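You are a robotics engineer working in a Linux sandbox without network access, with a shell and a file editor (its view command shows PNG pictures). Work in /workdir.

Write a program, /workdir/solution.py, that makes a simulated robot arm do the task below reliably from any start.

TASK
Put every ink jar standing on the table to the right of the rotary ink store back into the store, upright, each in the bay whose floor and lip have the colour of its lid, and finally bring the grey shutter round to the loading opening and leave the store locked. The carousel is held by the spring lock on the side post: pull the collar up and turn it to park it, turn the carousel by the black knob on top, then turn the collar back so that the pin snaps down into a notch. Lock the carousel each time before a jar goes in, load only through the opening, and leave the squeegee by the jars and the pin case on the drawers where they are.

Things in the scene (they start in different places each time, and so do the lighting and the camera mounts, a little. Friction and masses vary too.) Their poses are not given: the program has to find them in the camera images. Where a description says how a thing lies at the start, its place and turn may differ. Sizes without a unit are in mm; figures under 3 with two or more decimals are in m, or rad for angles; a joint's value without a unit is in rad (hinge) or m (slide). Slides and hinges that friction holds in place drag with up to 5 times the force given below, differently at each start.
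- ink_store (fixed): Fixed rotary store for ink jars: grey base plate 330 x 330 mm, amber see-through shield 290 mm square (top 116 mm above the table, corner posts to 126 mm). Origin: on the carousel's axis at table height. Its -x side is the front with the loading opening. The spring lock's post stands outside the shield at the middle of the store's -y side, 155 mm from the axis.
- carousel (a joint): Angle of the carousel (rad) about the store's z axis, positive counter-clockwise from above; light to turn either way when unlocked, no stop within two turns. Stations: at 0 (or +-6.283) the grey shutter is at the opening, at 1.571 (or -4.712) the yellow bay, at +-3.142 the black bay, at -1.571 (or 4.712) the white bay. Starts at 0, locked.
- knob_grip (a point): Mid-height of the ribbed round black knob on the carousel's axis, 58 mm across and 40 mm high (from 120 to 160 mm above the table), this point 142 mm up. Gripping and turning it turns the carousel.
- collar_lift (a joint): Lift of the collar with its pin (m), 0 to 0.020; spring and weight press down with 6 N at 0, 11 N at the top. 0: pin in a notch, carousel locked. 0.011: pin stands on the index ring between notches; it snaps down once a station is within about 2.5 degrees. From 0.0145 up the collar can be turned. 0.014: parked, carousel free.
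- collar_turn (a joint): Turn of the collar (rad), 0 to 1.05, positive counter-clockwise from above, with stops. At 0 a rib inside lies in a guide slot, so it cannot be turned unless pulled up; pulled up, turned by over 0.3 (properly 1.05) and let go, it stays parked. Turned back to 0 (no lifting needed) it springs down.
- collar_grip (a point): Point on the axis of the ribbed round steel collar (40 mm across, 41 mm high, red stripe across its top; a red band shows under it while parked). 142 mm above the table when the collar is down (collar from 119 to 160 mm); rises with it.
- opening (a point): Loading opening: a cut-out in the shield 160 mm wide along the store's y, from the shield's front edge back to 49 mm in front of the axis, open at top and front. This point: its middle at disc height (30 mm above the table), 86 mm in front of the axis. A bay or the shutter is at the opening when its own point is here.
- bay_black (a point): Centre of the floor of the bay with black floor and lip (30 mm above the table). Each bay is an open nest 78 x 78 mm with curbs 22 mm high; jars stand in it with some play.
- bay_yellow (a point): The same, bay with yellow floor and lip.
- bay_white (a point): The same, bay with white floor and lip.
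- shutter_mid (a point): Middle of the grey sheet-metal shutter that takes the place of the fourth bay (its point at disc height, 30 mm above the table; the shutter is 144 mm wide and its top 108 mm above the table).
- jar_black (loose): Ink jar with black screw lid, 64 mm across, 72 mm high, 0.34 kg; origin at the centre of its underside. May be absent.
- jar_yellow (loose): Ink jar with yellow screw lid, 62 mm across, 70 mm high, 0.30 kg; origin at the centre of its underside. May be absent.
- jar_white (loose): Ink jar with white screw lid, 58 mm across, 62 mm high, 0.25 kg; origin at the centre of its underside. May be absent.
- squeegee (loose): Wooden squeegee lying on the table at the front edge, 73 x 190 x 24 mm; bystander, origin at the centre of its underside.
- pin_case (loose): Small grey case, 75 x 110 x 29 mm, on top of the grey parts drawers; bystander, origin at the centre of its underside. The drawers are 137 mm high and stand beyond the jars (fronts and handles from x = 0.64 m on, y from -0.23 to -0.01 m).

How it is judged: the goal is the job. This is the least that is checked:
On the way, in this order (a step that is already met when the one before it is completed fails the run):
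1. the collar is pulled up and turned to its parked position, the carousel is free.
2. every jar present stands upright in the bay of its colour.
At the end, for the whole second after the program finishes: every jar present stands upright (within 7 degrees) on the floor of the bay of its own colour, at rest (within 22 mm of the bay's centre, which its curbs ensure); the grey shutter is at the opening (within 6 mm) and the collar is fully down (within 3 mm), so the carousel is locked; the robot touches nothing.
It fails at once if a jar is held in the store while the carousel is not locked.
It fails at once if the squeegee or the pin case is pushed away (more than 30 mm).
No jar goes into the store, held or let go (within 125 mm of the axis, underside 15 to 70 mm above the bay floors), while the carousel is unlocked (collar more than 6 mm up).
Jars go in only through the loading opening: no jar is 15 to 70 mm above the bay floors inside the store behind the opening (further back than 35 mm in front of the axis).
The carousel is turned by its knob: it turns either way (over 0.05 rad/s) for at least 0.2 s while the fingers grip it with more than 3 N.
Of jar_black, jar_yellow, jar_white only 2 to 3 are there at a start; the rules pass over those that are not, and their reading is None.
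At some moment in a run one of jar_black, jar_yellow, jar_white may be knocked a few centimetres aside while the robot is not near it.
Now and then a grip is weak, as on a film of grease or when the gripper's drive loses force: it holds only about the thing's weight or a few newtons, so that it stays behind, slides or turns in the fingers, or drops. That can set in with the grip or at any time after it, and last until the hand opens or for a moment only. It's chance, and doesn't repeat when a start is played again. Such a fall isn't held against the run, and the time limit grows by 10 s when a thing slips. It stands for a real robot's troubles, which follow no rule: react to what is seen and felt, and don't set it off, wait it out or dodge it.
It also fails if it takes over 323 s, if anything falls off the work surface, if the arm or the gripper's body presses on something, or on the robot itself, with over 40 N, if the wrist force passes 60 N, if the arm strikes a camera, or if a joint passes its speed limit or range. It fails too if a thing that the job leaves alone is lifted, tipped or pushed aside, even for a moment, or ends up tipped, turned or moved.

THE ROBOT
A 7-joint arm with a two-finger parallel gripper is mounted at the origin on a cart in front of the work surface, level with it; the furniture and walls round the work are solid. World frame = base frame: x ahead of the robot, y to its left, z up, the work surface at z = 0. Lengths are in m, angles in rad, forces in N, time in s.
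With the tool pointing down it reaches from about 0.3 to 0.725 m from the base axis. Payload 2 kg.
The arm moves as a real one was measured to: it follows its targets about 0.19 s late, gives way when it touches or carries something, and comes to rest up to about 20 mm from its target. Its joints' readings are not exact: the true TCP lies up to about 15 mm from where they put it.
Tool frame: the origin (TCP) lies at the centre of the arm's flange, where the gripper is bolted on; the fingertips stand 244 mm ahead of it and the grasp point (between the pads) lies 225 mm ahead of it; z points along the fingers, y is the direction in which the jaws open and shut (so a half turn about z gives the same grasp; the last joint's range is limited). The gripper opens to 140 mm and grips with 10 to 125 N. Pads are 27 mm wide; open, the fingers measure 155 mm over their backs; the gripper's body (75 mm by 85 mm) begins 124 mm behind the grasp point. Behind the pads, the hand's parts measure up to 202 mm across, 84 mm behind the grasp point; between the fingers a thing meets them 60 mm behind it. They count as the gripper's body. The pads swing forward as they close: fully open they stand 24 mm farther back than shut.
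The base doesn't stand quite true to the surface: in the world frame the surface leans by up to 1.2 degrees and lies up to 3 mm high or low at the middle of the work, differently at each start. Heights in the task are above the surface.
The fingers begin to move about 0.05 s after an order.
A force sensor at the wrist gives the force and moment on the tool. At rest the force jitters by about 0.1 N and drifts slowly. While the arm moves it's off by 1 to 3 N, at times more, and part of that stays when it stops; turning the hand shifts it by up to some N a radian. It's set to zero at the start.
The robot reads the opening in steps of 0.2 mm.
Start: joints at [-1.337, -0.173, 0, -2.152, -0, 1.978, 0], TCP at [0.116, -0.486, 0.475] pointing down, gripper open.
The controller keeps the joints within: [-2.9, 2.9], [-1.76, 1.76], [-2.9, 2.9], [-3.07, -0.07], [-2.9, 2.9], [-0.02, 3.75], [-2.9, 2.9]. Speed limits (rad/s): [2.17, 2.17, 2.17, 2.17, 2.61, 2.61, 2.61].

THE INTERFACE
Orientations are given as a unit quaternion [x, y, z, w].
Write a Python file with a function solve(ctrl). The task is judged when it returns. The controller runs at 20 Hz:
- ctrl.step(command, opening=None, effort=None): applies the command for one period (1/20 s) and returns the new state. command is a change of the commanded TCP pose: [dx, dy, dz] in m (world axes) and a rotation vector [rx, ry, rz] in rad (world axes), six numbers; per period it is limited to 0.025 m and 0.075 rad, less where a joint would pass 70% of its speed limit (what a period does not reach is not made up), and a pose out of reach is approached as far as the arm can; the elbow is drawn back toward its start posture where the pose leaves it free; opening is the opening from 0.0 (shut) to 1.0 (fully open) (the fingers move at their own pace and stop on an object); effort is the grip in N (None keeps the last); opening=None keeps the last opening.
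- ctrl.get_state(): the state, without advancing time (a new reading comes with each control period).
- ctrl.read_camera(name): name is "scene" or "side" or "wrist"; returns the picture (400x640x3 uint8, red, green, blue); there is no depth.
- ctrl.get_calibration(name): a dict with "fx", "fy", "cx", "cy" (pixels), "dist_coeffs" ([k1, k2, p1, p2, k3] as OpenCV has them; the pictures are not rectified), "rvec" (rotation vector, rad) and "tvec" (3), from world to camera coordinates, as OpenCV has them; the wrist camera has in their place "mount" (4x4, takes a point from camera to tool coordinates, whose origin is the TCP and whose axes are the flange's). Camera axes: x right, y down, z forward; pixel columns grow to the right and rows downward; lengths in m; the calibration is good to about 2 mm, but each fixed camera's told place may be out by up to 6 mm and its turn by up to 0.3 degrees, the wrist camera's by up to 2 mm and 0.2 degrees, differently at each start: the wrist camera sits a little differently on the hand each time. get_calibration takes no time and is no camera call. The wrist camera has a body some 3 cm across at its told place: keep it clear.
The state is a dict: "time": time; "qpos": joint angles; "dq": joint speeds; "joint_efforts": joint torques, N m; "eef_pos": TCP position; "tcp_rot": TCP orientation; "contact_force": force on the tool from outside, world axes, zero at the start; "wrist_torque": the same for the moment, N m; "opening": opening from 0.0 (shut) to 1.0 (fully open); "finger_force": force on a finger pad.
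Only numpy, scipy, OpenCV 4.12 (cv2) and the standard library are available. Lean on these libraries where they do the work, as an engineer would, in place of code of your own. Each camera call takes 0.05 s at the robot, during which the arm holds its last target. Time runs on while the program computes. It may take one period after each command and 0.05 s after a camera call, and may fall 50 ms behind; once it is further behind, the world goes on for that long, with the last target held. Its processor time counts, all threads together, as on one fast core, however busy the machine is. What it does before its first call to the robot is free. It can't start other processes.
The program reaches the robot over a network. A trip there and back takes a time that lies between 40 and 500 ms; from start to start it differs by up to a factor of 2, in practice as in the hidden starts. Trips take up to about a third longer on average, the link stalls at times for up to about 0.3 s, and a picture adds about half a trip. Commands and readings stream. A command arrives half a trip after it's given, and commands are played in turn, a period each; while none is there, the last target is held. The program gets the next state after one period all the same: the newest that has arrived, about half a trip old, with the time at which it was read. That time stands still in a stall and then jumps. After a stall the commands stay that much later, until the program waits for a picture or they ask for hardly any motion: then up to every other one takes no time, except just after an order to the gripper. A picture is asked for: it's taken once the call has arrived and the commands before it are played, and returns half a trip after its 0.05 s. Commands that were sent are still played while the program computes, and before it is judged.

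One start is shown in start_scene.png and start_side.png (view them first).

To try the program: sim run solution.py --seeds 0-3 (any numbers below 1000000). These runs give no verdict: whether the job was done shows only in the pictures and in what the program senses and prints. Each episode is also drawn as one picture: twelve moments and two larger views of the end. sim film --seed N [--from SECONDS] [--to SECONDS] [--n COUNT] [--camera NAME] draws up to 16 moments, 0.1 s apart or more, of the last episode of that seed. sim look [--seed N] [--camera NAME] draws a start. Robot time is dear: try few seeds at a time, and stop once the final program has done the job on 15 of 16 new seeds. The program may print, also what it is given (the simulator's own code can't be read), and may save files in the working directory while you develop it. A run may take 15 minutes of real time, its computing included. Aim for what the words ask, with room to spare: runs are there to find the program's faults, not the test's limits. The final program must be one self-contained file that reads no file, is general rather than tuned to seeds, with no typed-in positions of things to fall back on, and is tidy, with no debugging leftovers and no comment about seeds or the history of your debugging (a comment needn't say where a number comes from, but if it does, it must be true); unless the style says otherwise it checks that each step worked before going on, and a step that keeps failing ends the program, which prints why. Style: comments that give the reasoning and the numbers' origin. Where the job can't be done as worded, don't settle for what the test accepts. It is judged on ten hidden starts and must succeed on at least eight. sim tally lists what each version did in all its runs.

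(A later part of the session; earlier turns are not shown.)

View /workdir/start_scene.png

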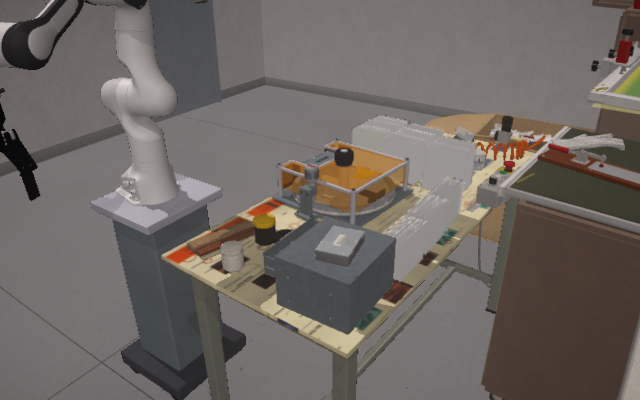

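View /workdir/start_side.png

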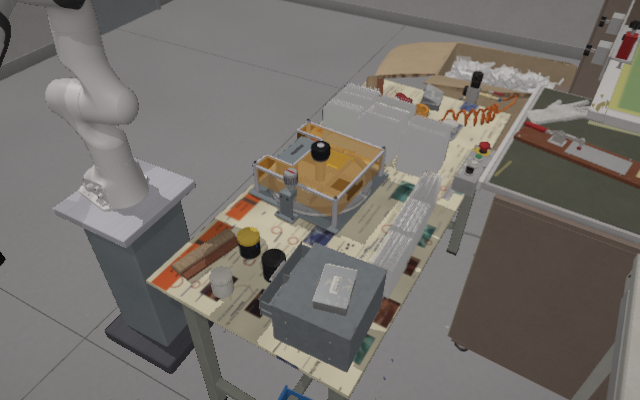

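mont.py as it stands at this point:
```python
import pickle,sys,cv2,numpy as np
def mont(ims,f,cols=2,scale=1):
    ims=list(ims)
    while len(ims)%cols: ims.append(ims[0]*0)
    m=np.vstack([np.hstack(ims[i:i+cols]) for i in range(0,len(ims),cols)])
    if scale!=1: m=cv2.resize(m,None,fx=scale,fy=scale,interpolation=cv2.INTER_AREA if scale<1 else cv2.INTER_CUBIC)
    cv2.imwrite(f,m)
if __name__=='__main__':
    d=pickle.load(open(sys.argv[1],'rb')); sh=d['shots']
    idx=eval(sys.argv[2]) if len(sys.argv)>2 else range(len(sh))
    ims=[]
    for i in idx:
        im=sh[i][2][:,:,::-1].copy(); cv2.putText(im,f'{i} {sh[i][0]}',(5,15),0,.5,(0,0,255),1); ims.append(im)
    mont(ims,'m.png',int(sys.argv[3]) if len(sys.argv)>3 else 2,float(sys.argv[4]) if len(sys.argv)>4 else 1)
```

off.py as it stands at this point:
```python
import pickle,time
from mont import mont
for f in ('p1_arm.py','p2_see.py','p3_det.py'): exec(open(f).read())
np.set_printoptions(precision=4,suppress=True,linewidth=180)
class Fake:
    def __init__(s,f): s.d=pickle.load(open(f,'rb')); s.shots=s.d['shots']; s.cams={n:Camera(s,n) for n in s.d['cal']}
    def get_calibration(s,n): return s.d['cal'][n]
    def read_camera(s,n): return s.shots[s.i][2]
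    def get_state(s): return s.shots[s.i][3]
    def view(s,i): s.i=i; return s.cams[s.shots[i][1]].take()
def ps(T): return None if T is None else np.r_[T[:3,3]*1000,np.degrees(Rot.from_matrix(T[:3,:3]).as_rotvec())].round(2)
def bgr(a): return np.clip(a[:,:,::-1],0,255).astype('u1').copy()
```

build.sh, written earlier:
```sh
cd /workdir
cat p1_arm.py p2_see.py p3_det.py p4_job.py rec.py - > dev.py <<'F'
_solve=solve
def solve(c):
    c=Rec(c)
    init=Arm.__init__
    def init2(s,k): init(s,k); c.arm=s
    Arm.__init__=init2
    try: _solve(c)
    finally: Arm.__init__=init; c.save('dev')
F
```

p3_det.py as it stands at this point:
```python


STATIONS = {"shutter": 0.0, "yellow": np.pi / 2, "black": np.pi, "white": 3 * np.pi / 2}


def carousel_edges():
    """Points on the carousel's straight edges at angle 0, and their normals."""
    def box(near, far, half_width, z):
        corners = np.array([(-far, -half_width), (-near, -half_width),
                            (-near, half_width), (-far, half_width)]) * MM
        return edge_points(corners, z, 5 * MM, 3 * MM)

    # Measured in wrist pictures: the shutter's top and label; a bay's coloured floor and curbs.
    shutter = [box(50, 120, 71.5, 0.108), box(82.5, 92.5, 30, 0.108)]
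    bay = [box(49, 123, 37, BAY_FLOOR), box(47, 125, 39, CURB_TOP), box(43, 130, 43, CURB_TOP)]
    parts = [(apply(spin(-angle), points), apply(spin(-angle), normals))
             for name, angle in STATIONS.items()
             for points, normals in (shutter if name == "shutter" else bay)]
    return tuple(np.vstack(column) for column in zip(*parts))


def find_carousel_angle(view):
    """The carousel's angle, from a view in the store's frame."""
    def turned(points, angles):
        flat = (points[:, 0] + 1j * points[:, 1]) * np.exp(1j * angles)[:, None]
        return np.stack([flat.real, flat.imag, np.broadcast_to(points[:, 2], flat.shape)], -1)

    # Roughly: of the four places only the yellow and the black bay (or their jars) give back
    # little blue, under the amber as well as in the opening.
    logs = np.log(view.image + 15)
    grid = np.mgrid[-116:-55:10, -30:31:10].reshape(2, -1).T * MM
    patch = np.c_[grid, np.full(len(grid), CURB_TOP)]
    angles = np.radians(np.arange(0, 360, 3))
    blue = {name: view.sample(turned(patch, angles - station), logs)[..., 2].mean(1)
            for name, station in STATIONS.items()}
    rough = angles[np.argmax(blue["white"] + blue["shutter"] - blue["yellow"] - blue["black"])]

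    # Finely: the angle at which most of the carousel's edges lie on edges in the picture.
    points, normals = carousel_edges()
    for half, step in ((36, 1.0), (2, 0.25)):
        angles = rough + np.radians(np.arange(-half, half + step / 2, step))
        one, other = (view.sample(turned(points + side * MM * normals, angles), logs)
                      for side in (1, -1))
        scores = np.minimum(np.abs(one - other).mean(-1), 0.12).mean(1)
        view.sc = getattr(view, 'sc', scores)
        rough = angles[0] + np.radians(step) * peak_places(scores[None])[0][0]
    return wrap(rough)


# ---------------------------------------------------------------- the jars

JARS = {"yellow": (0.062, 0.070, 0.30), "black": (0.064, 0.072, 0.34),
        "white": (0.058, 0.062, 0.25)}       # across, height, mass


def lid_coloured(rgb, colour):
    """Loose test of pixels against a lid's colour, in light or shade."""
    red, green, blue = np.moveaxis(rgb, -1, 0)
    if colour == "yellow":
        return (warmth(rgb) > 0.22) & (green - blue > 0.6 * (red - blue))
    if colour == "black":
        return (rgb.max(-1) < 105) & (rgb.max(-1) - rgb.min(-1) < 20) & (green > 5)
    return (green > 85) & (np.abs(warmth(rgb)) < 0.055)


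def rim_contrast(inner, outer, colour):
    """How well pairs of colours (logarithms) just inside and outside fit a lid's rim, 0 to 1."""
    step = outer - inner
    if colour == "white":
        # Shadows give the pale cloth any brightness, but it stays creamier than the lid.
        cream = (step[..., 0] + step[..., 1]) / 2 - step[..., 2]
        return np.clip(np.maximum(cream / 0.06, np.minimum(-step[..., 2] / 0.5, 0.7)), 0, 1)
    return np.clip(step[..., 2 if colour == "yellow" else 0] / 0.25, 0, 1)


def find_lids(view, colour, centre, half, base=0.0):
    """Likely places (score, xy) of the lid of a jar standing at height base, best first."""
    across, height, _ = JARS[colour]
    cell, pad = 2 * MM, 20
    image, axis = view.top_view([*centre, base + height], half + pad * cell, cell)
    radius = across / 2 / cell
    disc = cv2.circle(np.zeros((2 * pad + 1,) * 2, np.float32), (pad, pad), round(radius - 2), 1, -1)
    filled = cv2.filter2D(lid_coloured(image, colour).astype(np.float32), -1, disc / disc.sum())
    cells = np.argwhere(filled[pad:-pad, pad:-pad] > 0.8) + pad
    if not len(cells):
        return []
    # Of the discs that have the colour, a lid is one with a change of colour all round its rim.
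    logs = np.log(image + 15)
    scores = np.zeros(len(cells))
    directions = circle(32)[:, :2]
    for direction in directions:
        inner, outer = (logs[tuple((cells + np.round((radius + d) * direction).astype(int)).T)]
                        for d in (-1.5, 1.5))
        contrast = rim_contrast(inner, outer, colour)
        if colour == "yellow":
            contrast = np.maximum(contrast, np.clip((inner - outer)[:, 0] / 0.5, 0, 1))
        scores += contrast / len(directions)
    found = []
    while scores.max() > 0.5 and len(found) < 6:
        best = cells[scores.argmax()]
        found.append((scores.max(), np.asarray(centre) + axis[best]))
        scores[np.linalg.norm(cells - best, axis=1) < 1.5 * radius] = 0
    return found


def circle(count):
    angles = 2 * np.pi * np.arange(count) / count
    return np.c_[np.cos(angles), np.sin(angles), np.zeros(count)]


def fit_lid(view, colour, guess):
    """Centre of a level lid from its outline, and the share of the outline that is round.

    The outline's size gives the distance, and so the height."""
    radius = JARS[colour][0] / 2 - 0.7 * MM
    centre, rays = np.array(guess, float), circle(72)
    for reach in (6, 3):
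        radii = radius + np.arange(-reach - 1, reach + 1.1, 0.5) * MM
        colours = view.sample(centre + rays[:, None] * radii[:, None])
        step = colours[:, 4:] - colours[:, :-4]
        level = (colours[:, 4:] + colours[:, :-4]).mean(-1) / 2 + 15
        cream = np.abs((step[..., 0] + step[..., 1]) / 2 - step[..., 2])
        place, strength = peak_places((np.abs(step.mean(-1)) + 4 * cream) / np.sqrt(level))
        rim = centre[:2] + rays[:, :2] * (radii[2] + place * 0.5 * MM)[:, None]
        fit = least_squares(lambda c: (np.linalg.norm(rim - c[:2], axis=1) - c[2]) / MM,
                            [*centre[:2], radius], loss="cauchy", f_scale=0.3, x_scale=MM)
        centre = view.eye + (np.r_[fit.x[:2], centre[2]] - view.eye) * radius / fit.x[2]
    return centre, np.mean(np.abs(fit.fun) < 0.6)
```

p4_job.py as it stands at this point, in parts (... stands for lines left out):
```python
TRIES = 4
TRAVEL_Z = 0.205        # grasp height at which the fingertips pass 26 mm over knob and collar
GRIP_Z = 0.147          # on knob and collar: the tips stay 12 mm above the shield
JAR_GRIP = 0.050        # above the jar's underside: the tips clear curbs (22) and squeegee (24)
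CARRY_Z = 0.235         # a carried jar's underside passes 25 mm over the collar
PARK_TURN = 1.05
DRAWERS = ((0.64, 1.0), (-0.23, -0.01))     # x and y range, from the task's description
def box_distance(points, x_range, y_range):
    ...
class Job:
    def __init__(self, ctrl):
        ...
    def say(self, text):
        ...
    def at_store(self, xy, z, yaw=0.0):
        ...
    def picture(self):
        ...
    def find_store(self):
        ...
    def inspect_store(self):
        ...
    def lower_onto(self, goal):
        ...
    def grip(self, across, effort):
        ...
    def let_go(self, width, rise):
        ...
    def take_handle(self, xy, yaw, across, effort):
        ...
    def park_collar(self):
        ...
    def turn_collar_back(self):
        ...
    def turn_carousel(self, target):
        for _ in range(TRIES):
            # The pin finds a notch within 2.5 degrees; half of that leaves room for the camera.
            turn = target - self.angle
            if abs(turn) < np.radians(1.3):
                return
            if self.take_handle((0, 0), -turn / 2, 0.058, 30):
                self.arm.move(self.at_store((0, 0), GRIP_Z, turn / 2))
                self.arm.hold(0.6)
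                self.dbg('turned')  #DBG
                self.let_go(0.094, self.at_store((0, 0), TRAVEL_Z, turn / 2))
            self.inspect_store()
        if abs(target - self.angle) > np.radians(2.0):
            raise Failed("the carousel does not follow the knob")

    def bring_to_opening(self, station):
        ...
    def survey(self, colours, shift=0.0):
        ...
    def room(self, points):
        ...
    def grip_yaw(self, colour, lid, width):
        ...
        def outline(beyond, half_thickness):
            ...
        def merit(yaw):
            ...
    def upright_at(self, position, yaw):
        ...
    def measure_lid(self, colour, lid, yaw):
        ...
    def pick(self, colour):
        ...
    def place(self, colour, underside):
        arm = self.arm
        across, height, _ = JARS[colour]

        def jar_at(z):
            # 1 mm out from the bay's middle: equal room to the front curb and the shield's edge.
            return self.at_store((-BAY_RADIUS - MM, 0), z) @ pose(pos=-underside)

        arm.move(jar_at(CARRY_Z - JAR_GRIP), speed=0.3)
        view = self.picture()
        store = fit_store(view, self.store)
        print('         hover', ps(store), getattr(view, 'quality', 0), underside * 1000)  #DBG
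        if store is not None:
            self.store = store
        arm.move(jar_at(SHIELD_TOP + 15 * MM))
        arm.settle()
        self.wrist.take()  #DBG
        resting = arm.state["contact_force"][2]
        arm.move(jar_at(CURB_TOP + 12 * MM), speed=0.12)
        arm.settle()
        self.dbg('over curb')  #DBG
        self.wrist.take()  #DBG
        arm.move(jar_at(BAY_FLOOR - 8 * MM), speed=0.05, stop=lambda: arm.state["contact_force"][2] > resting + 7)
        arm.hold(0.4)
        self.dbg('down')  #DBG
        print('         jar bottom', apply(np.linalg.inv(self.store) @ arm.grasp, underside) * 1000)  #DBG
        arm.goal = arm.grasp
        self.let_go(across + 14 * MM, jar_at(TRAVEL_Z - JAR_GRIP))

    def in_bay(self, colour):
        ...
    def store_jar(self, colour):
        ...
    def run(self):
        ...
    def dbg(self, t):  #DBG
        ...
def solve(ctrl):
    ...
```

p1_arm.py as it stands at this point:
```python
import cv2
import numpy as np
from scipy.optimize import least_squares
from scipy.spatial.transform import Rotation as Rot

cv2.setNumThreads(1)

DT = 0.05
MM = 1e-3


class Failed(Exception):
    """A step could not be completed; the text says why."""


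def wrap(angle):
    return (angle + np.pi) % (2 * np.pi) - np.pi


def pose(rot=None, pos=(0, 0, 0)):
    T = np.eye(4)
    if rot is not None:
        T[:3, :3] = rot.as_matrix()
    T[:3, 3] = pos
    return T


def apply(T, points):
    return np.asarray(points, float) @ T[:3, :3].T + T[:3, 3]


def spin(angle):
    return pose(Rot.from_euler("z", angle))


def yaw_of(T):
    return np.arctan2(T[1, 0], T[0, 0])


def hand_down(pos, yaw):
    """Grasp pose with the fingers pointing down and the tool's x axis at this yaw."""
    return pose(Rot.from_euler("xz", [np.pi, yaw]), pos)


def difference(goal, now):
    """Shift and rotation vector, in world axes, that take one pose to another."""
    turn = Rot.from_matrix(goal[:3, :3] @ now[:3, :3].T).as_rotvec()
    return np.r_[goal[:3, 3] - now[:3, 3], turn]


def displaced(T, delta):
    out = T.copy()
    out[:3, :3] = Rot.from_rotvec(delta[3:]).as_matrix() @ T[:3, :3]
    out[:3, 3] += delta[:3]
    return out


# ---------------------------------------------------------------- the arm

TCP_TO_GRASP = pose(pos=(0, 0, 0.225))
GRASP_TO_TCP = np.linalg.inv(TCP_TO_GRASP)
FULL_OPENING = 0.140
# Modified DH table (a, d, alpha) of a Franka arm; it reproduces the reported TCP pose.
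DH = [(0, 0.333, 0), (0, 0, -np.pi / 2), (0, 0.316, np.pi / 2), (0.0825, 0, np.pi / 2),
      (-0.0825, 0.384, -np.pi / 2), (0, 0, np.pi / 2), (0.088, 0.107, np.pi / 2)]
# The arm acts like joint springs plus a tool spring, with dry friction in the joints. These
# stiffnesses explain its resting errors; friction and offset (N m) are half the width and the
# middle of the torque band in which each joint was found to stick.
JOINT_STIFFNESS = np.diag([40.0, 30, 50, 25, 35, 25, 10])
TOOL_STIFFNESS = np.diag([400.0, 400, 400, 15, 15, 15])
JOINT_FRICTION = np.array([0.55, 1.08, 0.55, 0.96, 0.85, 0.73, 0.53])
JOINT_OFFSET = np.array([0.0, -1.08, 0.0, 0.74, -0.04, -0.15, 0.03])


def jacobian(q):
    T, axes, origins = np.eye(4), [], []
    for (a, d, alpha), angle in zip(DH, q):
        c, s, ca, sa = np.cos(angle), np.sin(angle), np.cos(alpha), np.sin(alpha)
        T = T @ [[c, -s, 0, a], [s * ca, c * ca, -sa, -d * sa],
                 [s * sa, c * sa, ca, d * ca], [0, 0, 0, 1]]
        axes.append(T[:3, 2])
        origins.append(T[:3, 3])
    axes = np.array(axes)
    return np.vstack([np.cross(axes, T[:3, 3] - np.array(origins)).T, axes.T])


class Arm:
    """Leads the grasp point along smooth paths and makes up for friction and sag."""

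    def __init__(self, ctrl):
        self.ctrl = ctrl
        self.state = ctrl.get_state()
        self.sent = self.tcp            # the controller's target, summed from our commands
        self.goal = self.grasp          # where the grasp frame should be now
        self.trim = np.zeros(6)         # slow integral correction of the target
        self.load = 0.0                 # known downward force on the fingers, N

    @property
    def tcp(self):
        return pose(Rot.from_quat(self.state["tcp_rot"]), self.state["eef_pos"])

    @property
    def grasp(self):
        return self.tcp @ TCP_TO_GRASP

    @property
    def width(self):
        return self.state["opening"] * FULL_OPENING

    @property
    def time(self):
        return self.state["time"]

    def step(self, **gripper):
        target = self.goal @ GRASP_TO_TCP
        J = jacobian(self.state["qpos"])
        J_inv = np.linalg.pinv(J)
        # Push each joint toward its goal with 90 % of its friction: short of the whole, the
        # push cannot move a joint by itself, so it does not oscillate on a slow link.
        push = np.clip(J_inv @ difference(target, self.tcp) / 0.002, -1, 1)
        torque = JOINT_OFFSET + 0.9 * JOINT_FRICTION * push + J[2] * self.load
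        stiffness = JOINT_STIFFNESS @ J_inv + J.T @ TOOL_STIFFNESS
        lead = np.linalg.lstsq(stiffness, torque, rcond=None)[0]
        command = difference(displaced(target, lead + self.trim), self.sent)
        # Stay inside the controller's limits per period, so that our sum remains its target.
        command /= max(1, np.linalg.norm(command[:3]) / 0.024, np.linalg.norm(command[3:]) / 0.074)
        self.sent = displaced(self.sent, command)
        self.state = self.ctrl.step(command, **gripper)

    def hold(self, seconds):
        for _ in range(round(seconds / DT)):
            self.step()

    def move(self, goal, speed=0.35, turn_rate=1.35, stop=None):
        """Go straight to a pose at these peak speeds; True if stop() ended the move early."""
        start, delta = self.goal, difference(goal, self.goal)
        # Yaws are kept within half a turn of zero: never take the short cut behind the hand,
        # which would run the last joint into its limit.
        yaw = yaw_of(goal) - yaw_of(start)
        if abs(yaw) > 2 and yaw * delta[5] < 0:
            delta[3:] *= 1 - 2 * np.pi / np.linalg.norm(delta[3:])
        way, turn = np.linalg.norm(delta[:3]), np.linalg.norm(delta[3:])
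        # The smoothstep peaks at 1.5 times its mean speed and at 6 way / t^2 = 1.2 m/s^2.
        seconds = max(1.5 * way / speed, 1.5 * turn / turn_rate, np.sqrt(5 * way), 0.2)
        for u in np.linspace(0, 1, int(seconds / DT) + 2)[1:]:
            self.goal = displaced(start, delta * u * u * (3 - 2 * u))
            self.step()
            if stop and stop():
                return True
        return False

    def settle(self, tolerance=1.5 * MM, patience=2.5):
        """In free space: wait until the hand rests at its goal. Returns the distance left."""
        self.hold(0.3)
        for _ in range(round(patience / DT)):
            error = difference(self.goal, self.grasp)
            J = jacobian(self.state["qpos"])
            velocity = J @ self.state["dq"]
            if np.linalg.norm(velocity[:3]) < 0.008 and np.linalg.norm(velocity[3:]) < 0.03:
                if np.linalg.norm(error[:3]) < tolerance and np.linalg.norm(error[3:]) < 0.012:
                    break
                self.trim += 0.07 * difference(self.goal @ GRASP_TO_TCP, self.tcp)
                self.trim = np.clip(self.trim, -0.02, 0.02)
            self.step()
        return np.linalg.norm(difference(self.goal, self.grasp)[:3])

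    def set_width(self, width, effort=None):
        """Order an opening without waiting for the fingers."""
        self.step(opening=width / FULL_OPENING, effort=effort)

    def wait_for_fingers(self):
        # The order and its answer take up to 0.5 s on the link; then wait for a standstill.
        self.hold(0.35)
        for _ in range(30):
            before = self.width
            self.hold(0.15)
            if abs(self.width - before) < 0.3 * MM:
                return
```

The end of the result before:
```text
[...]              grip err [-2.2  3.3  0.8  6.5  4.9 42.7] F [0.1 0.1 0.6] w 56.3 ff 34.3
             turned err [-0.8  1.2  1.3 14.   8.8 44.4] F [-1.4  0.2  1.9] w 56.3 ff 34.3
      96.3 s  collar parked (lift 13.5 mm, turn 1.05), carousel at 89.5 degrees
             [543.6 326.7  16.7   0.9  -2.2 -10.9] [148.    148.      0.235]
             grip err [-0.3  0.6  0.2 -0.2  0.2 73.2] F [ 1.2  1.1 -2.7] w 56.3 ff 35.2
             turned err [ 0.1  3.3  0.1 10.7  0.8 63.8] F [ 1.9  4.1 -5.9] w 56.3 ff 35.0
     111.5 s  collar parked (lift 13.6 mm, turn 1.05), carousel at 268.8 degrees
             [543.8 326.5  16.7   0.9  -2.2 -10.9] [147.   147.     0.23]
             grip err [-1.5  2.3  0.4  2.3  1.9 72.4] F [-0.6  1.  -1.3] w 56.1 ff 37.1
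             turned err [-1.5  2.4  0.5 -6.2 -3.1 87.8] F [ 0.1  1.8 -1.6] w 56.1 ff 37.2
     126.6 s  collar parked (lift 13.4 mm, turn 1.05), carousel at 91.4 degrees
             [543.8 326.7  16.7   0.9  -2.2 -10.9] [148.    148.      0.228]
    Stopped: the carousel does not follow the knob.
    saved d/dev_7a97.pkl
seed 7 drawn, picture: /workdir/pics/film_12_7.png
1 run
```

```bash
cd /workdir; python3 mont.py d/dev_7a97.pkl "range(6,15)" 3
```

View /workdir/m.png

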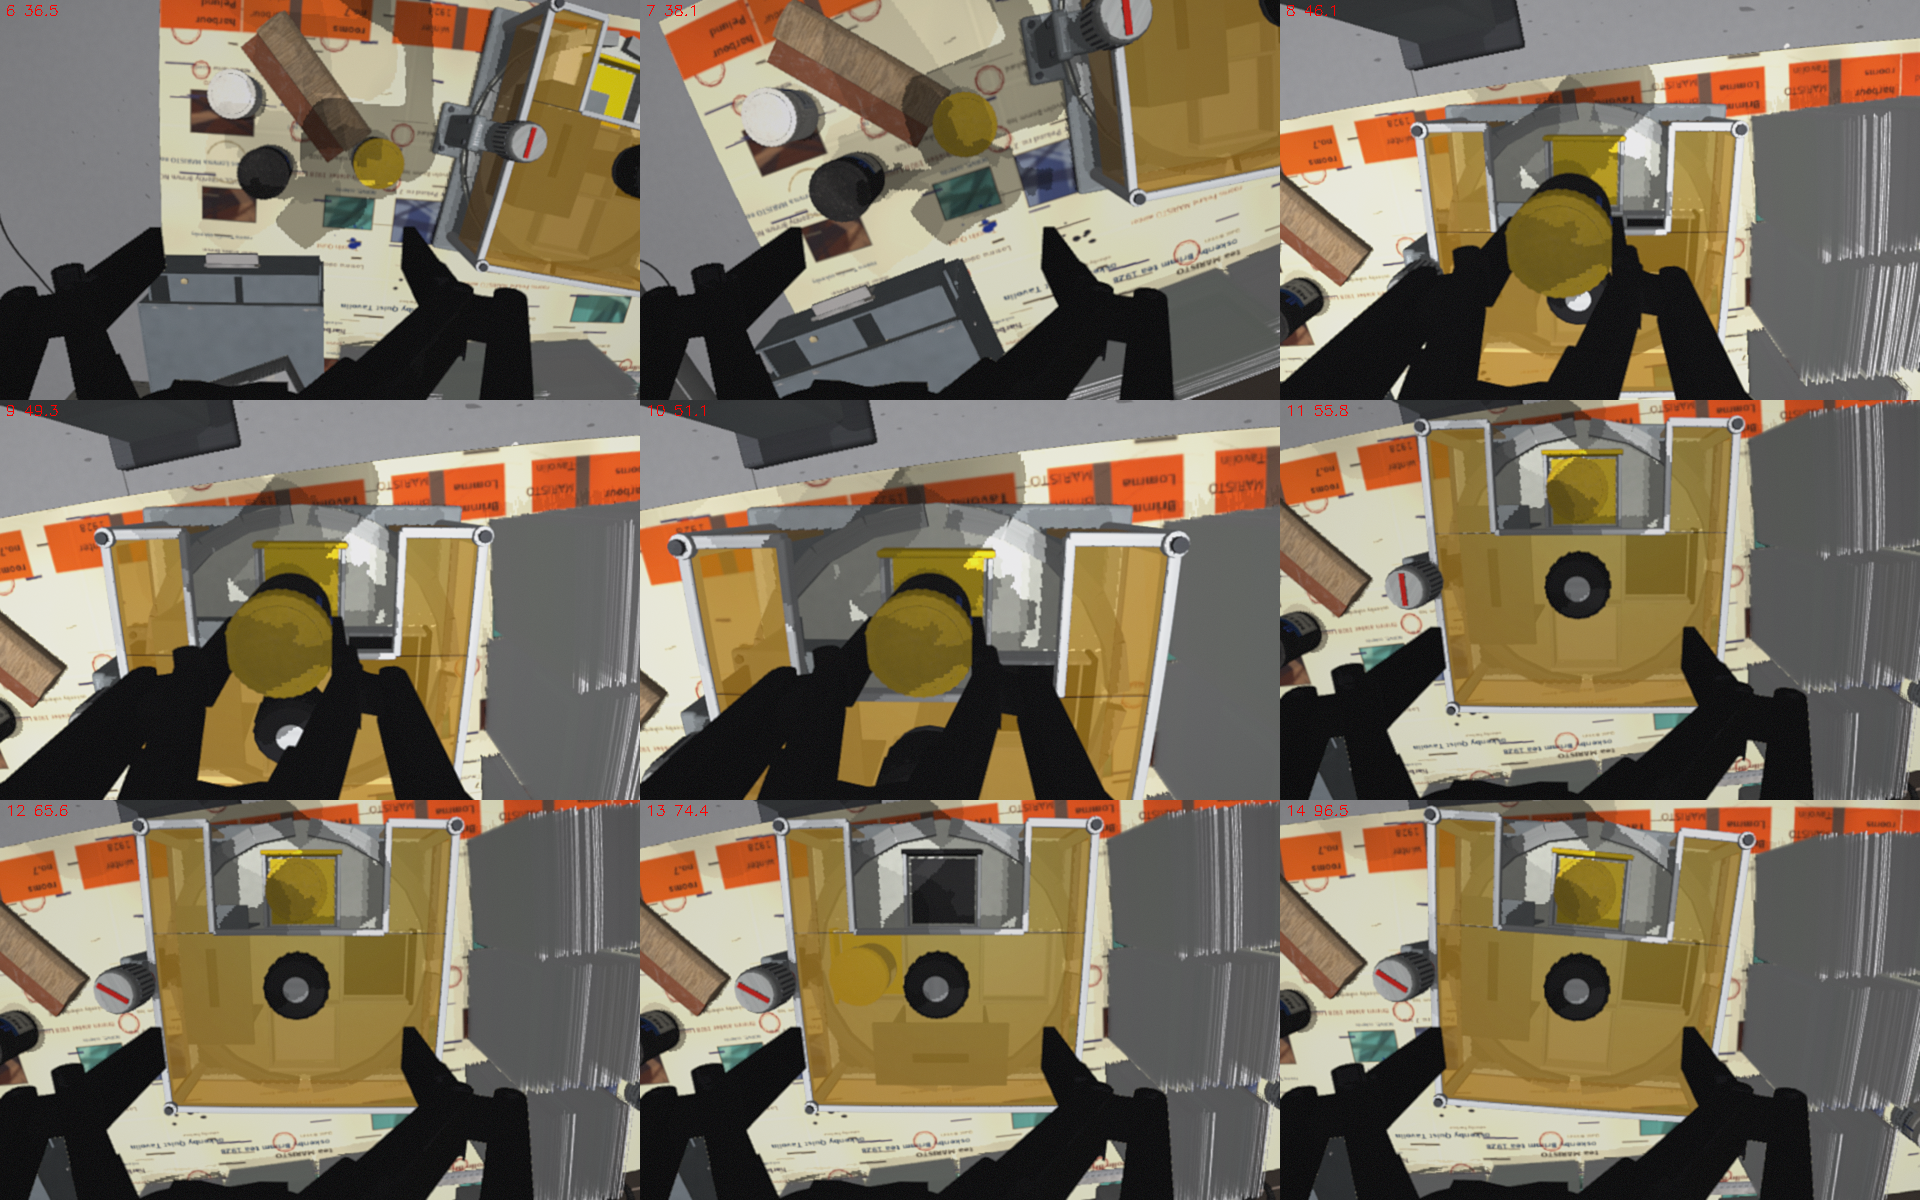

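```bash
cd /workdir; python3 - <<'E'
s=open('p3_det.py').read()
a=s.index('    # Roughly: of'); b=s.index('# ---------------------------------------------------------------- the jars')
s=s[:a]+'''    def edge_scores(angles):
        one, other = (view.sample(turned(points + side * MM * normals, angles), logs)
                      for side in (1, -1))
        return np.minimum(np.abs(one - other).mean(-1), 0.12).mean(1)

    logs = np.log(view.image + 15)
    points, normals = carousel_edges()
    angles = np.radians(np.arange(360))

    # The edges fix the angle closely but look much alike every quarter turn; the yellow and the
    # black bay (or their lids) tell which. Under the amber, colours are judged by the rest there.
    grid = np.mgrid[-111:-60:10, -25:26:10].reshape(2, -1).T * MM
    places = turned(np.c_[grid, np.full(len(grid), CURB_TOP)], angles)
    rgb = view.sample(places)
    red, chroma = rgb[..., 0], rgb[..., 0] - rgb[..., 2]
    through = view.eye + (places - view.eye) * (view.eye[2] - SHIELD_TOP) / (view.eye[2] - CURB_TOP)
    bare = (through[..., 0] < -0.042) & (np.abs(through[..., 1]) < 0.086)
    black = np.where(bare, red < 60, red < 0.85 * np.median(red[~bare])).mean(1)
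    yellow = np.where(bare, warmth(rgb) > 0.25, chroma > 1.15 * np.median(chroma[~bare])).mean(1)
    colours = np.roll(black, 180) + np.roll(yellow, 90)
    scores = edge_scores(angles) + 0.02 * colours
    view.sc = (edge_scores(angles), colours)  #DBG

    fine = angles[scores.argmax()] + np.radians(np.arange(-2, 2.1, 0.25))
    return wrap(fine[0] + np.radians(0.25) * peak_places(edge_scores(fine)[None])[0][0])


'''+s[b:]
open('p3_det.py','w').write(s)
E
cat > t_car.py <<'E'
from off import *
import glob,sys
for f in sys.argv[1:]:
  F=Fake(f); S=match_store(F.view(0),(.5,0),.45); first=True; res=[]
  for i,s in enumerate(F.shots):
    if s[1]!='wrist': continue
    g=pose(Rot.from_quat(s[3]['tcp_rot']),s[3]['eef_pos'])@TCP_TO_GRASP
    if np.linalg.norm(g[:2,3]-S[:2,3])>.06 or g[2,3]<.245: continue
    v=F.view(i); T=fit_store(v,match_store(v,S[:3,3],.08))
    if T is None: res.append('nofit'); continue
    w=v.in_frame(T); a=find_carousel_angle(w); e,c=w.sc; k=int(round(np.degrees(a)))%360
    far=np.abs((np.arange(360)-k+180)%360-180)>5; t=e+.02*c
    res.append('%d:%.1f e%+.0f t%+.0f'%(i,np.degrees(a),1000*(e[k]-e[far].max()),1000*(t[k]-t[far].max())))
  print(f,' | '.join(res))
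E
python3 t_car.py d/e3* d/e4* d/dev*
```

```text
d/e3_81c4.pkl 2:0.1 e+27 t+40 | 3:0.1 e+27 t+39 | 5:0.2 e+29 t+40 | 7:28.7 e+15 t+33 | 9:28.8 e+16 t+33 | 11:28.8 e+15 t+32 | 13:90.3 e+10 t+31 | 15:90.4 e+11 t+31 | 17:90.3 e+10 t+32 | 19:-179.8 e+18 t+36 | 21:-89.5 e+19 t+34 | 23:-43.8 e+21 t+32
d/e4_5762.pkl 2:-0.3 e+17 t+27
d/e4_6572.pkl 2:0.0 e+23 t+33
d/e4_7068.pkl 2:-0.7 e+18 t+22
d/e4_7a97.pkl 2:-0.2 e+16 t+25
d/e4_a9c3.pkl 2:-0.2 e+17 t+31
d/e4_e6ae.pkl 2:0.3 e+24 t+35
d/dev_7a97.pkl 2:0.3 e+16 t+25 | 3:0.0 e+22 t+34 | 4:89.7 e+6 t+26 | 5:89.3 e+8 t+28 | 11:90.2 e+6 t+26 | 12:89.9 e+7 t+27 | 13:179.9 e+17 t+33 | 14:89.5 e+11 t+28 | 15:179.3 e+16 t+28 | 16:91.4 e+8 t+25
```

```bash
cd /workdir; python3 - <<'E'
s=open('p4_job.py').read()
s=s.replace("turn = target - self.angle\n","turn = np.clip(target - self.angle, -3.2, 3.2)\n")
s=s.replace("jar_at(BAY_FLOOR - 8 * MM)","jar_at(BAY_FLOOR - 11 * MM)")
open('p4_job.py','w').write(s)
s=open('p1_arm.py').read()
s=s.replace("np.clip(self.trim, -0.02, 0.02)","np.clip(self.trim, -MAX_TRIM, MAX_TRIM)").replace("\n\n\ndef jacobian","\nMAX_TRIM = np.repeat([0.02, 0.1], 3)\n\n\ndef jacobian")
open('p1_arm.py','w').write(s)
E
cat > grips.py <<'E'
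import pickle,sys,numpy as np
for f in sys.argv[1:]:
  L=pickle.load(open(f,'rb'))['log']; print(f); st=None
  for i,(s,g,o,e,_) in enumerate(L):
    if o==0: st=i; eff=e
    elif o is not None and st is not None:
      seg=L[st+14:i]; ff=np.array([x[0]['finger_force'] for x in seg]); w=np.array([x[0]['opening']*140 for x in seg])
      if len(seg) and (ff.min()<.75*eff or np.ptp(w)>1.2 or eff>50): print('  t %.1f-%.1f eff %d ff %.1f..%.1f w %.1f..%.1f'%(L[st][0]['time'],s['time'],eff,ff.min(),ff.max(),w.min(),w.max()))
      st=None
E
rm d/dev*; sh build.sh; sim run dev.py --seeds 7,16,18,20 > o.txt; grep -v "grip err\|lifted err\|turned err\|^  *\[" o.txt; python3 grips.py d/dev*
```

```text
seed 7: ran (189.31 s, 1.51 s of it while the program computed)
  peaks (forces smoothed over 0.04 s; joint_speed as a share of its limit): {'wrist_N': 16.9, 'joint_speed': 0.5}
  printed:
             survey yellow [(1.68, [578.0, 52.0, 70.0])]
             survey black [(1.55, [558.0, -100.0, 72.0])]
             survey white [(1.85, [466.0, -138.0, 62.0])]
       6.9 s  collar locked (lift -0.5 mm, turn -0.01), carousel at 0.2 degrees
      16.9 s  collar parked (lift 13.6 mm, turn 1.05), carousel at 0.1 degrees
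      25.7 s  collar parked (lift 13.4 mm, turn 1.04), carousel at 89.5 degrees
      33.9 s  collar locked (lift -0.6 mm, turn -0.00), carousel at 89.6 degrees
             survey yellow [(1.81, [546.0, 34.0, 87.0])]
             survey black [(1.65, [556.0, -100.0, 89.0])]
             survey white [(1.86, [468.0, -132.0, 79.0])]
             close yellow [548.643  39.74   77.224] 1.0
      38.3 s  picking the yellow jar
             yaw -22.5
             hover [543.8 325.9  18.1   0.9  -2.  -10.9] (np.int64(90), np.int64(91), np.float64(0.15028066235444906)) [-1.887  0.    52.084]
             over curb err [ 0.7 -0.9 -0.  -0.4 -0.3 -0.6] F [-1.1  0.5 -2.5] w 57.7 ff 62.6
             down err [ 1.  -0.1  7.6  2.7 -4.3  0.4] F [-1.6 -0.1  0.4] w 57.7 ff 62.9
             jar bottom [-85.568   0.405  26.532]
      55.4 s  collar locked (lift -0.7 mm, turn -0.00), carousel at 90.6 degrees
             in bay yellow 0.7418458461761475 [-83.321  -4.344  31.691] 0.6111111111111112
      65.3 s  collar parked (lift 13.5 mm, turn 1.05), carousel at 90.4 degrees
      74.2 s  collar parked (lift 13.5 mm, turn 1.05), carousel at 180.0 degrees
      85.0 s  collar locked (lift -0.6 mm, turn -0.01), carousel at 180.1 degrees
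             survey black [(1.62, [556.0, -100.0, 89.0])]
             survey white [(1.87, [468.0, -132.0, 79.0])]
             close black [ 560.837 -101.263   74.208] 1.0
      89.6 s  picking the black jar
             yaw 0.0
             hover [541.8 329.1  18.2   0.8  -2.1 -10.6] (np.int64(91), np.int64(91), np.float64(0.16701935835260023)) [ 0.848  0.    50.634]
             over curb err [-0.3 -0.7 -1.2 -2.2  1.4  2.5] F [-1.   0.4 -3.2] w 60.0 ff 62.4
             down err [ 0.5 -0.6  4.5  0.3 -2.2  1.5] F [-1.3  0.6 -1.5] w 60.0 ff 62.5
             jar bottom [-86.181  -0.43   23.481]
     106.8 s  collar locked (lift -0.6 mm, turn -0.00), carousel at 180.0 degrees
             in bay black 0.7721810936927795 [-84.672  -1.781  50.735] 0.375
     116.8 s  collar parked (lift 13.4 mm, turn 1.05), carousel at 179.8 degrees
     125.7 s  collar parked (lift 13.5 mm, turn 1.05), carousel at 269.9 degrees
     133.7 s  collar locked (lift -0.5 mm, turn -0.00), carousel at 270.0 degrees
             survey white [(1.86, [468.0, -133.0, 79.0])]
             close white [ 466.515 -134.479   75.794] 0.7361111111111112
     140.4 s  picking the white jar
             yaw 0.0
             hover [542.1 328.5  18.    0.8  -2.  -10.7] (np.int64(92), np.int64(92), np.float64(0.16506807140709803)) [-1.142  0.    51.406]
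             over curb err [-1.1 -0.6 -0.4 -1.   3.3  3.2] F [-1.1  0.5 -2. ] w 52.7 ff 62.3
             down err [ 0.9  0.1 18.4  5.2 -8.4  0. ] F [-2.4 -0.3  7.6] w 52.7 ff 63.0
             jar bottom [-85.13    0.886  37.554]
     158.9 s  collar locked (lift -0.5 mm, turn -0.00), carousel at 269.5 degrees
     168.9 s  collar parked (lift 13.4 mm, turn 1.05), carousel at 270.0 degrees
     177.7 s  collar parked (lift 13.4 mm, turn 1.05), carousel at 359.4 degrees
     187.5 s  collar locked (lift -0.5 mm, turn -0.00), carousel at 359.6 degrees
    saved d/dev_7a97.pkl
seed 16: ran (136.21 s, 1.35 s of it while the program computed)
  peaks (forces smoothed over 0.04 s; joint_speed as a share of its limit): {'wrist_N': 16.92, 'joint_speed': 0.52}
  printed:
             survey yellow []
             survey black [(1.65, [452.0, -220.0, 72.0])]
             survey white [(1.53, [446.0, -30.0, 62.0]), (1.04, [442.0, -132.0, 62.0])]
       6.1 s  collar locked (lift -0.5 mm, turn -0.00), carousel at 0.1 degrees
      15.8 s  collar parked (lift 13.1 mm, turn 1.05), carousel at 0.0 degrees
      27.7 s  collar parked (lift 13.2 mm, turn 1.05), carousel at 179.6 degrees
      37.0 s  collar locked (lift -0.6 mm, turn -0.01), carousel at 179.7 degrees
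             survey black [(1.66, [452.0, -218.0, 86.0])]
             survey white [(1.66, [448.0, -34.0, 76.0]), (0.98, [444.0, -128.0, 76.0])]
             close black [ 452.237 -220.565   85.395] 0.9027777777777778
      41.7 s  picking the black jar
             yaw 0.0
             hover [567.3 251.5  15.4  -1.   -1.2  15.4] (np.int64(89), np.int64(89), np.float64(0.17576895454448072)) [-0.928  0.    50.95 ]
             over curb err [-1.1  0.6 -0.2 -1.1  1.1  1.7] F [ 1.   1.6 -3.1] w 59.7 ff 62.5
             down err [-0.6 -1.   2.3  0.5 -2.3 -2. ] F [ 0.9  1.6 -3.3] w 59.7 ff 62.6
             jar bottom [-87.711  -0.858  26.608]
      57.2 s  collar locked (lift -0.8 mm, turn -0.01), carousel at 179.9 degrees
             in bay black 0.6917822957038879 [-81.067   1.616  78.029] 0.5
      66.9 s  collar parked (lift 13.2 mm, turn 1.05), carousel at 179.8 degrees
      76.9 s  collar parked (lift 13.2 mm, turn 1.05), carousel at 270.1 degrees
      85.4 s  collar locked (lift -0.7 mm, turn -0.01), carousel at 270.0 degrees
             survey white [(1.6, [448.0, -32.0, 76.0])]
             close white [445.487 -28.022  77.878] 0.7777777777777778
      90.1 s  picking the white jar
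             yaw -7.499999999999999
             hover [566.6 253.4  15.3  -1.   -1.2  15.5] (np.int64(91), np.int64(91), np.float64(0.14175782227436465)) [-1.555  0.    51.64 ]
             over curb err [-0.4 -0.8 -1.  -1.1  0.4  0.1] F [ 1.   0.8 -1.8] w 52.9 ff 62.4
             down err [ 1.3 -0.6 12.   1.9 -7.5 -1.2] F [-0.4  1.1  4.7] w 52.9 ff 62.9
             jar bottom [-85.321  -1.195  30.974]
     106.2 s  collar locked (lift -0.7 mm, turn -0.00), carousel at 269.9 degrees
     116.1 s  collar parked (lift 13.2 mm, turn 1.05), carousel at 270.0 degrees
     125.9 s  collar parked (lift 13.3 mm, turn 1.05), carousel at 359.8 degrees
     134.5 s  collar locked (lift -0.6 mm, turn -0.01), carousel at 359.9 degrees
    saved d/dev_6572.pkl
seed 18: ran (188.88 s, 1.67 s of it while the program computed)
  peaks (forces smoothed over 0.04 s; joint_speed as a share of its limit): {'wrist_N': 16.88, 'joint_speed': 0.5}
  printed:
             survey yellow [(1.65, [550.0, -202.0, 70.0])]
             survey black [(1.88, [498.0, -82.0, 72.0])]
             survey white [(1.51, [558.0, 2.0, 62.0])]
       6.6 s  collar locked (lift -0.6 mm, turn 0.00), carousel at -0.2 degrees
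      16.6 s  collar parked (lift 13.3 mm, turn 1.05), carousel at 0.3 degrees
      25.3 s  collar parked (lift 13.4 mm, turn 1.05), carousel at 89.4 degrees
      34.7 s  collar locked (lift -0.7 mm, turn -0.00), carousel at 89.5 degrees
             survey yellow [(1.82, [522.0, -234.0, 86.0])]
             survey black [(1.93, [498.0, -84.0, 88.0])]
             survey white [(1.65, [556.0, -2.0, 78.0])]
             close yellow [ 524.786 -235.329   76.503] 0.9444444444444444
      39.3 s  picking the yellow jar
             yaw 0.0
             hover [583.5 260.5  16.6   0.3  -2.3 -28.1] (np.int64(90), np.int64(90), np.float64(0.19218219090468164)) [ 0.533  0.    50.697]
             over curb err [-0.6 -0.1 -1.2 -3.   1.6  4. ] F [-0.2 -1.  -2.8] w 57.9 ff 61.9
             down err [-0.  -0.7  6.  -1.5 -1.7  1.2] F [-0.9 -1.9  1.7] w 57.9 ff 62.3
             jar bottom [-86.322  -0.601  24.97 ]
      57.0 s  collar locked (lift -0.7 mm, turn -0.00), carousel at 89.8 degrees
             in bay yellow 0.8938308358192444 [-80.586   1.315  51.443] 0.375
      67.7 s  collar parked (lift 13.3 mm, turn 1.05), carousel at 89.8 degrees
      76.4 s  collar parked (lift 13.4 mm, turn 1.05), carousel at 180.0 degrees
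      85.7 s  collar locked (lift -0.7 mm, turn -0.00), carousel at 180.0 degrees
             survey black [(1.94, [498.0, -84.0, 88.0])]
             survey white [(1.69, [556.0, -2.0, 78.0])]
             close black [499.12  -76.226  75.564] 0.9861111111111112
      90.1 s  picking the black jar
             yaw 14.999999999999998
             hover [583.7 260.5  16.7   0.2  -2.4 -28.1] (np.int64(89), np.int64(90), np.float64(0.1695509239824347)) [ 0.038  0.    50.496]
             over curb err [-0.4  0.4 -0.2 -1.  -0.2  1.9] F [-0.  -0.8 -3.1] w 60.0 ff 61.8
             down err [-0.3 -0.5  3.7 -0.2 -0.7 -1. ] F [-0.6 -1.1  0.7] w 60.0 ff 62.1
             jar bottom [-86.81   -0.544  22.673]
     107.6 s  collar locked (lift -0.8 mm, turn -0.01), carousel at 180.0 degrees
             in bay black 0.8020965456962585 [-82.31    2.254  57.887] 0.375
     117.2 s  collar parked (lift 13.3 mm, turn 1.05), carousel at 180.0 degrees
     126.0 s  collar parked (lift 13.5 mm, turn 1.05), carousel at 270.0 degrees
     136.8 s  collar locked (lift -0.6 mm, turn -0.00), carousel at 269.8 degrees
             survey white [(1.61, [556.0, -2.0, 78.0])]
             close white [557.033   7.179  74.52 ] 0.875
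     141.6 s  picking the white jar
             yaw 0.0
             hover [584.6 258.9  17.    0.2  -2.4 -28.2] (np.int64(91), np.int64(91), np.float64(0.1629727837227066)) [-0.587  0.    50.873]
             over curb err [-0.7 -0.7 -0.9 -2.4  2.2  3.7] F [-0.6 -0.9 -2. ] w 53.1 ff 61.9
             down err [-0.  -1.3 10.6 -1.2 -2.6  2.5] F [-0.6 -1.4  3.3] w 53.1 ff 62.3
             jar bottom [-85.843  -0.971  29.552]
     157.4 s  collar locked (lift -0.8 mm, turn -0.00), carousel at 269.8 degrees
     167.6 s  collar parked (lift 13.5 mm, turn 1.05), carousel at 269.9 degrees
     176.3 s  collar parked (lift 13.5 mm, turn 1.05), carousel at 360.0 degrees
     187.1 s  collar locked (lift -0.7 mm, turn -0.00), carousel at 360.1 degrees
    saved d/dev_5762.pkl
seed 20: ran (137.27 s, 1.18 s of it while the program computed)
  peaks (forces smoothed over 0.04 s; joint_speed as a share of its limit): {'wrist_N': 15.78, 'joint_speed': 0.53}
  printed:
             survey yellow [(1.96, [552.0, -92.0, 70.0])]
             survey black []
             survey white [(1.64, [448.0, -220.0, 62.0])]
       6.4 s  collar locked (lift -0.7 mm, turn -0.00), carousel at -0.1 degrees
      16.1 s  collar parked (lift 13.3 mm, turn 1.05), carousel at -0.1 degrees
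      24.7 s  collar parked (lift 13.3 mm, turn 1.05), carousel at 89.2 degrees
      33.3 s  collar locked (lift -0.5 mm, turn -0.00), carousel at 89.4 degrees
             survey yellow [(1.99, [550.0, -96.0, 82.0])]
             survey white [(1.68, [446.0, -218.0, 74.0])]
             close yellow [551.994 -89.624  80.101] 1.0
      37.9 s  picking the yellow jar
             yaw 0.0
             hover [575.1 230.   12.4  -1.5  -2.1  20. ] (np.int64(90), np.int64(90), np.float64(0.19305064079316145)) [-1.897  0.    51.687]
             over curb err [-0.3  1.   0.9  0.1 -1.1  1.6] F [-1.2 -2.3 -2.2] w 57.7 ff 62.5
             down err [ 0.8  0.3  7.1  2.2 -4.8  0.8] F [-1.7 -2.4  1.2] w 57.7 ff 62.7
             jar bottom [-85.668  -0.239  26.014]
      54.2 s  collar locked (lift -0.6 mm, turn -0.00), carousel at 89.3 degrees
             in bay yellow 0.8332599699497223 [-83.933  -2.349  30.074] 0.8194444444444444
      63.9 s  collar parked (lift 13.3 mm, turn 1.05), carousel at 89.3 degrees
      76.0 s  collar parked (lift 13.4 mm, turn 1.05), carousel at 268.9 degrees
      85.8 s  collar locked (lift -0.7 mm, turn -0.00), carousel at 269.3 degrees
             survey white [(1.71, [446.0, -218.0, 74.0])]
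             close white [ 446.408 -218.792   76.591] 0.9027777777777778
      90.3 s  picking the white jar
             yaw 0.0
             hover [576.9 225.5  12.7  -1.6  -2.1  19.6] (np.int64(90), np.int64(90), np.float64(0.1934421600466126)) [-0.728  0.    50.841]
             over curb err [-1.4  0.3 -0.5 -2.2  1.9  1.9] F [-1.4 -2.3 -1.9] w 53.1 ff 62.2
             down err [ 1.1 -0.8 10.8  0.5 -6.9 -3. ] F [-2.5 -1.8  3.2] w 53.1 ff 62.6
             jar bottom [-85.589  -1.612  30.423]
     106.4 s  collar locked (lift -0.7 mm, turn 0.00), carousel at 269.3 degrees
             in bay white 0.5722522009164095 [-81.219  -7.374  30.934] 0.9444444444444444
     116.2 s  collar parked (lift 13.3 mm, turn 1.05), carousel at 269.3 degrees
     126.2 s  collar parked (lift 13.3 mm, turn 1.05), carousel at 359.4 degrees
     135.3 s  collar locked (lift -0.5 mm, turn 0.00), carousel at 359.4 degrees
    saved d/dev_a9c3.pkl
seed 7 drawn, picture: /workdir/pics/film_16_7.png
seed 16 drawn, picture: /workdir/pics/film_16_16.png
seed 18 drawn, picture: /workdir/pics/film_16_18.png
seed 20 drawn, picture: /workdir/pics/film_16_20.png
4 run
d/dev_5762.pkl
  t 43.5-54.1 eff 60 ff 61.9..62.3 w 57.9..57.9
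  t 94.0-104.8 eff 60 ff 61.8..62.5 w 60.0..60.0
  t 145.2-154.6 eff 60 ff 61.9..62.4 w 53.1..53.1
d/dev_6572.pkl
  t 45.1-54.4 eff 60 ff 62.5..63.0 w 59.7..59.7
  t 94.7-103.6 eff 60 ff 62.4..62.9 w 52.9..52.9
d/dev_7a97.pkl
  t 41.9-52.7 eff 60 ff 62.6..63.2 w 57.7..57.7
  t 93.8-104.1 eff 60 ff 62.4..62.7 w 60.0..60.0
  t 144.1-156.3 eff 60 ff 62.2..63.0 w 52.7..52.7
d/dev_a9c3.pkl
  t 41.4-51.6 eff 60 ff 62.5..63.6 w 57.7..57.7
  t 93.8-103.8 eff 60 ff 62.2..63.3 w 53.1..53.1
```

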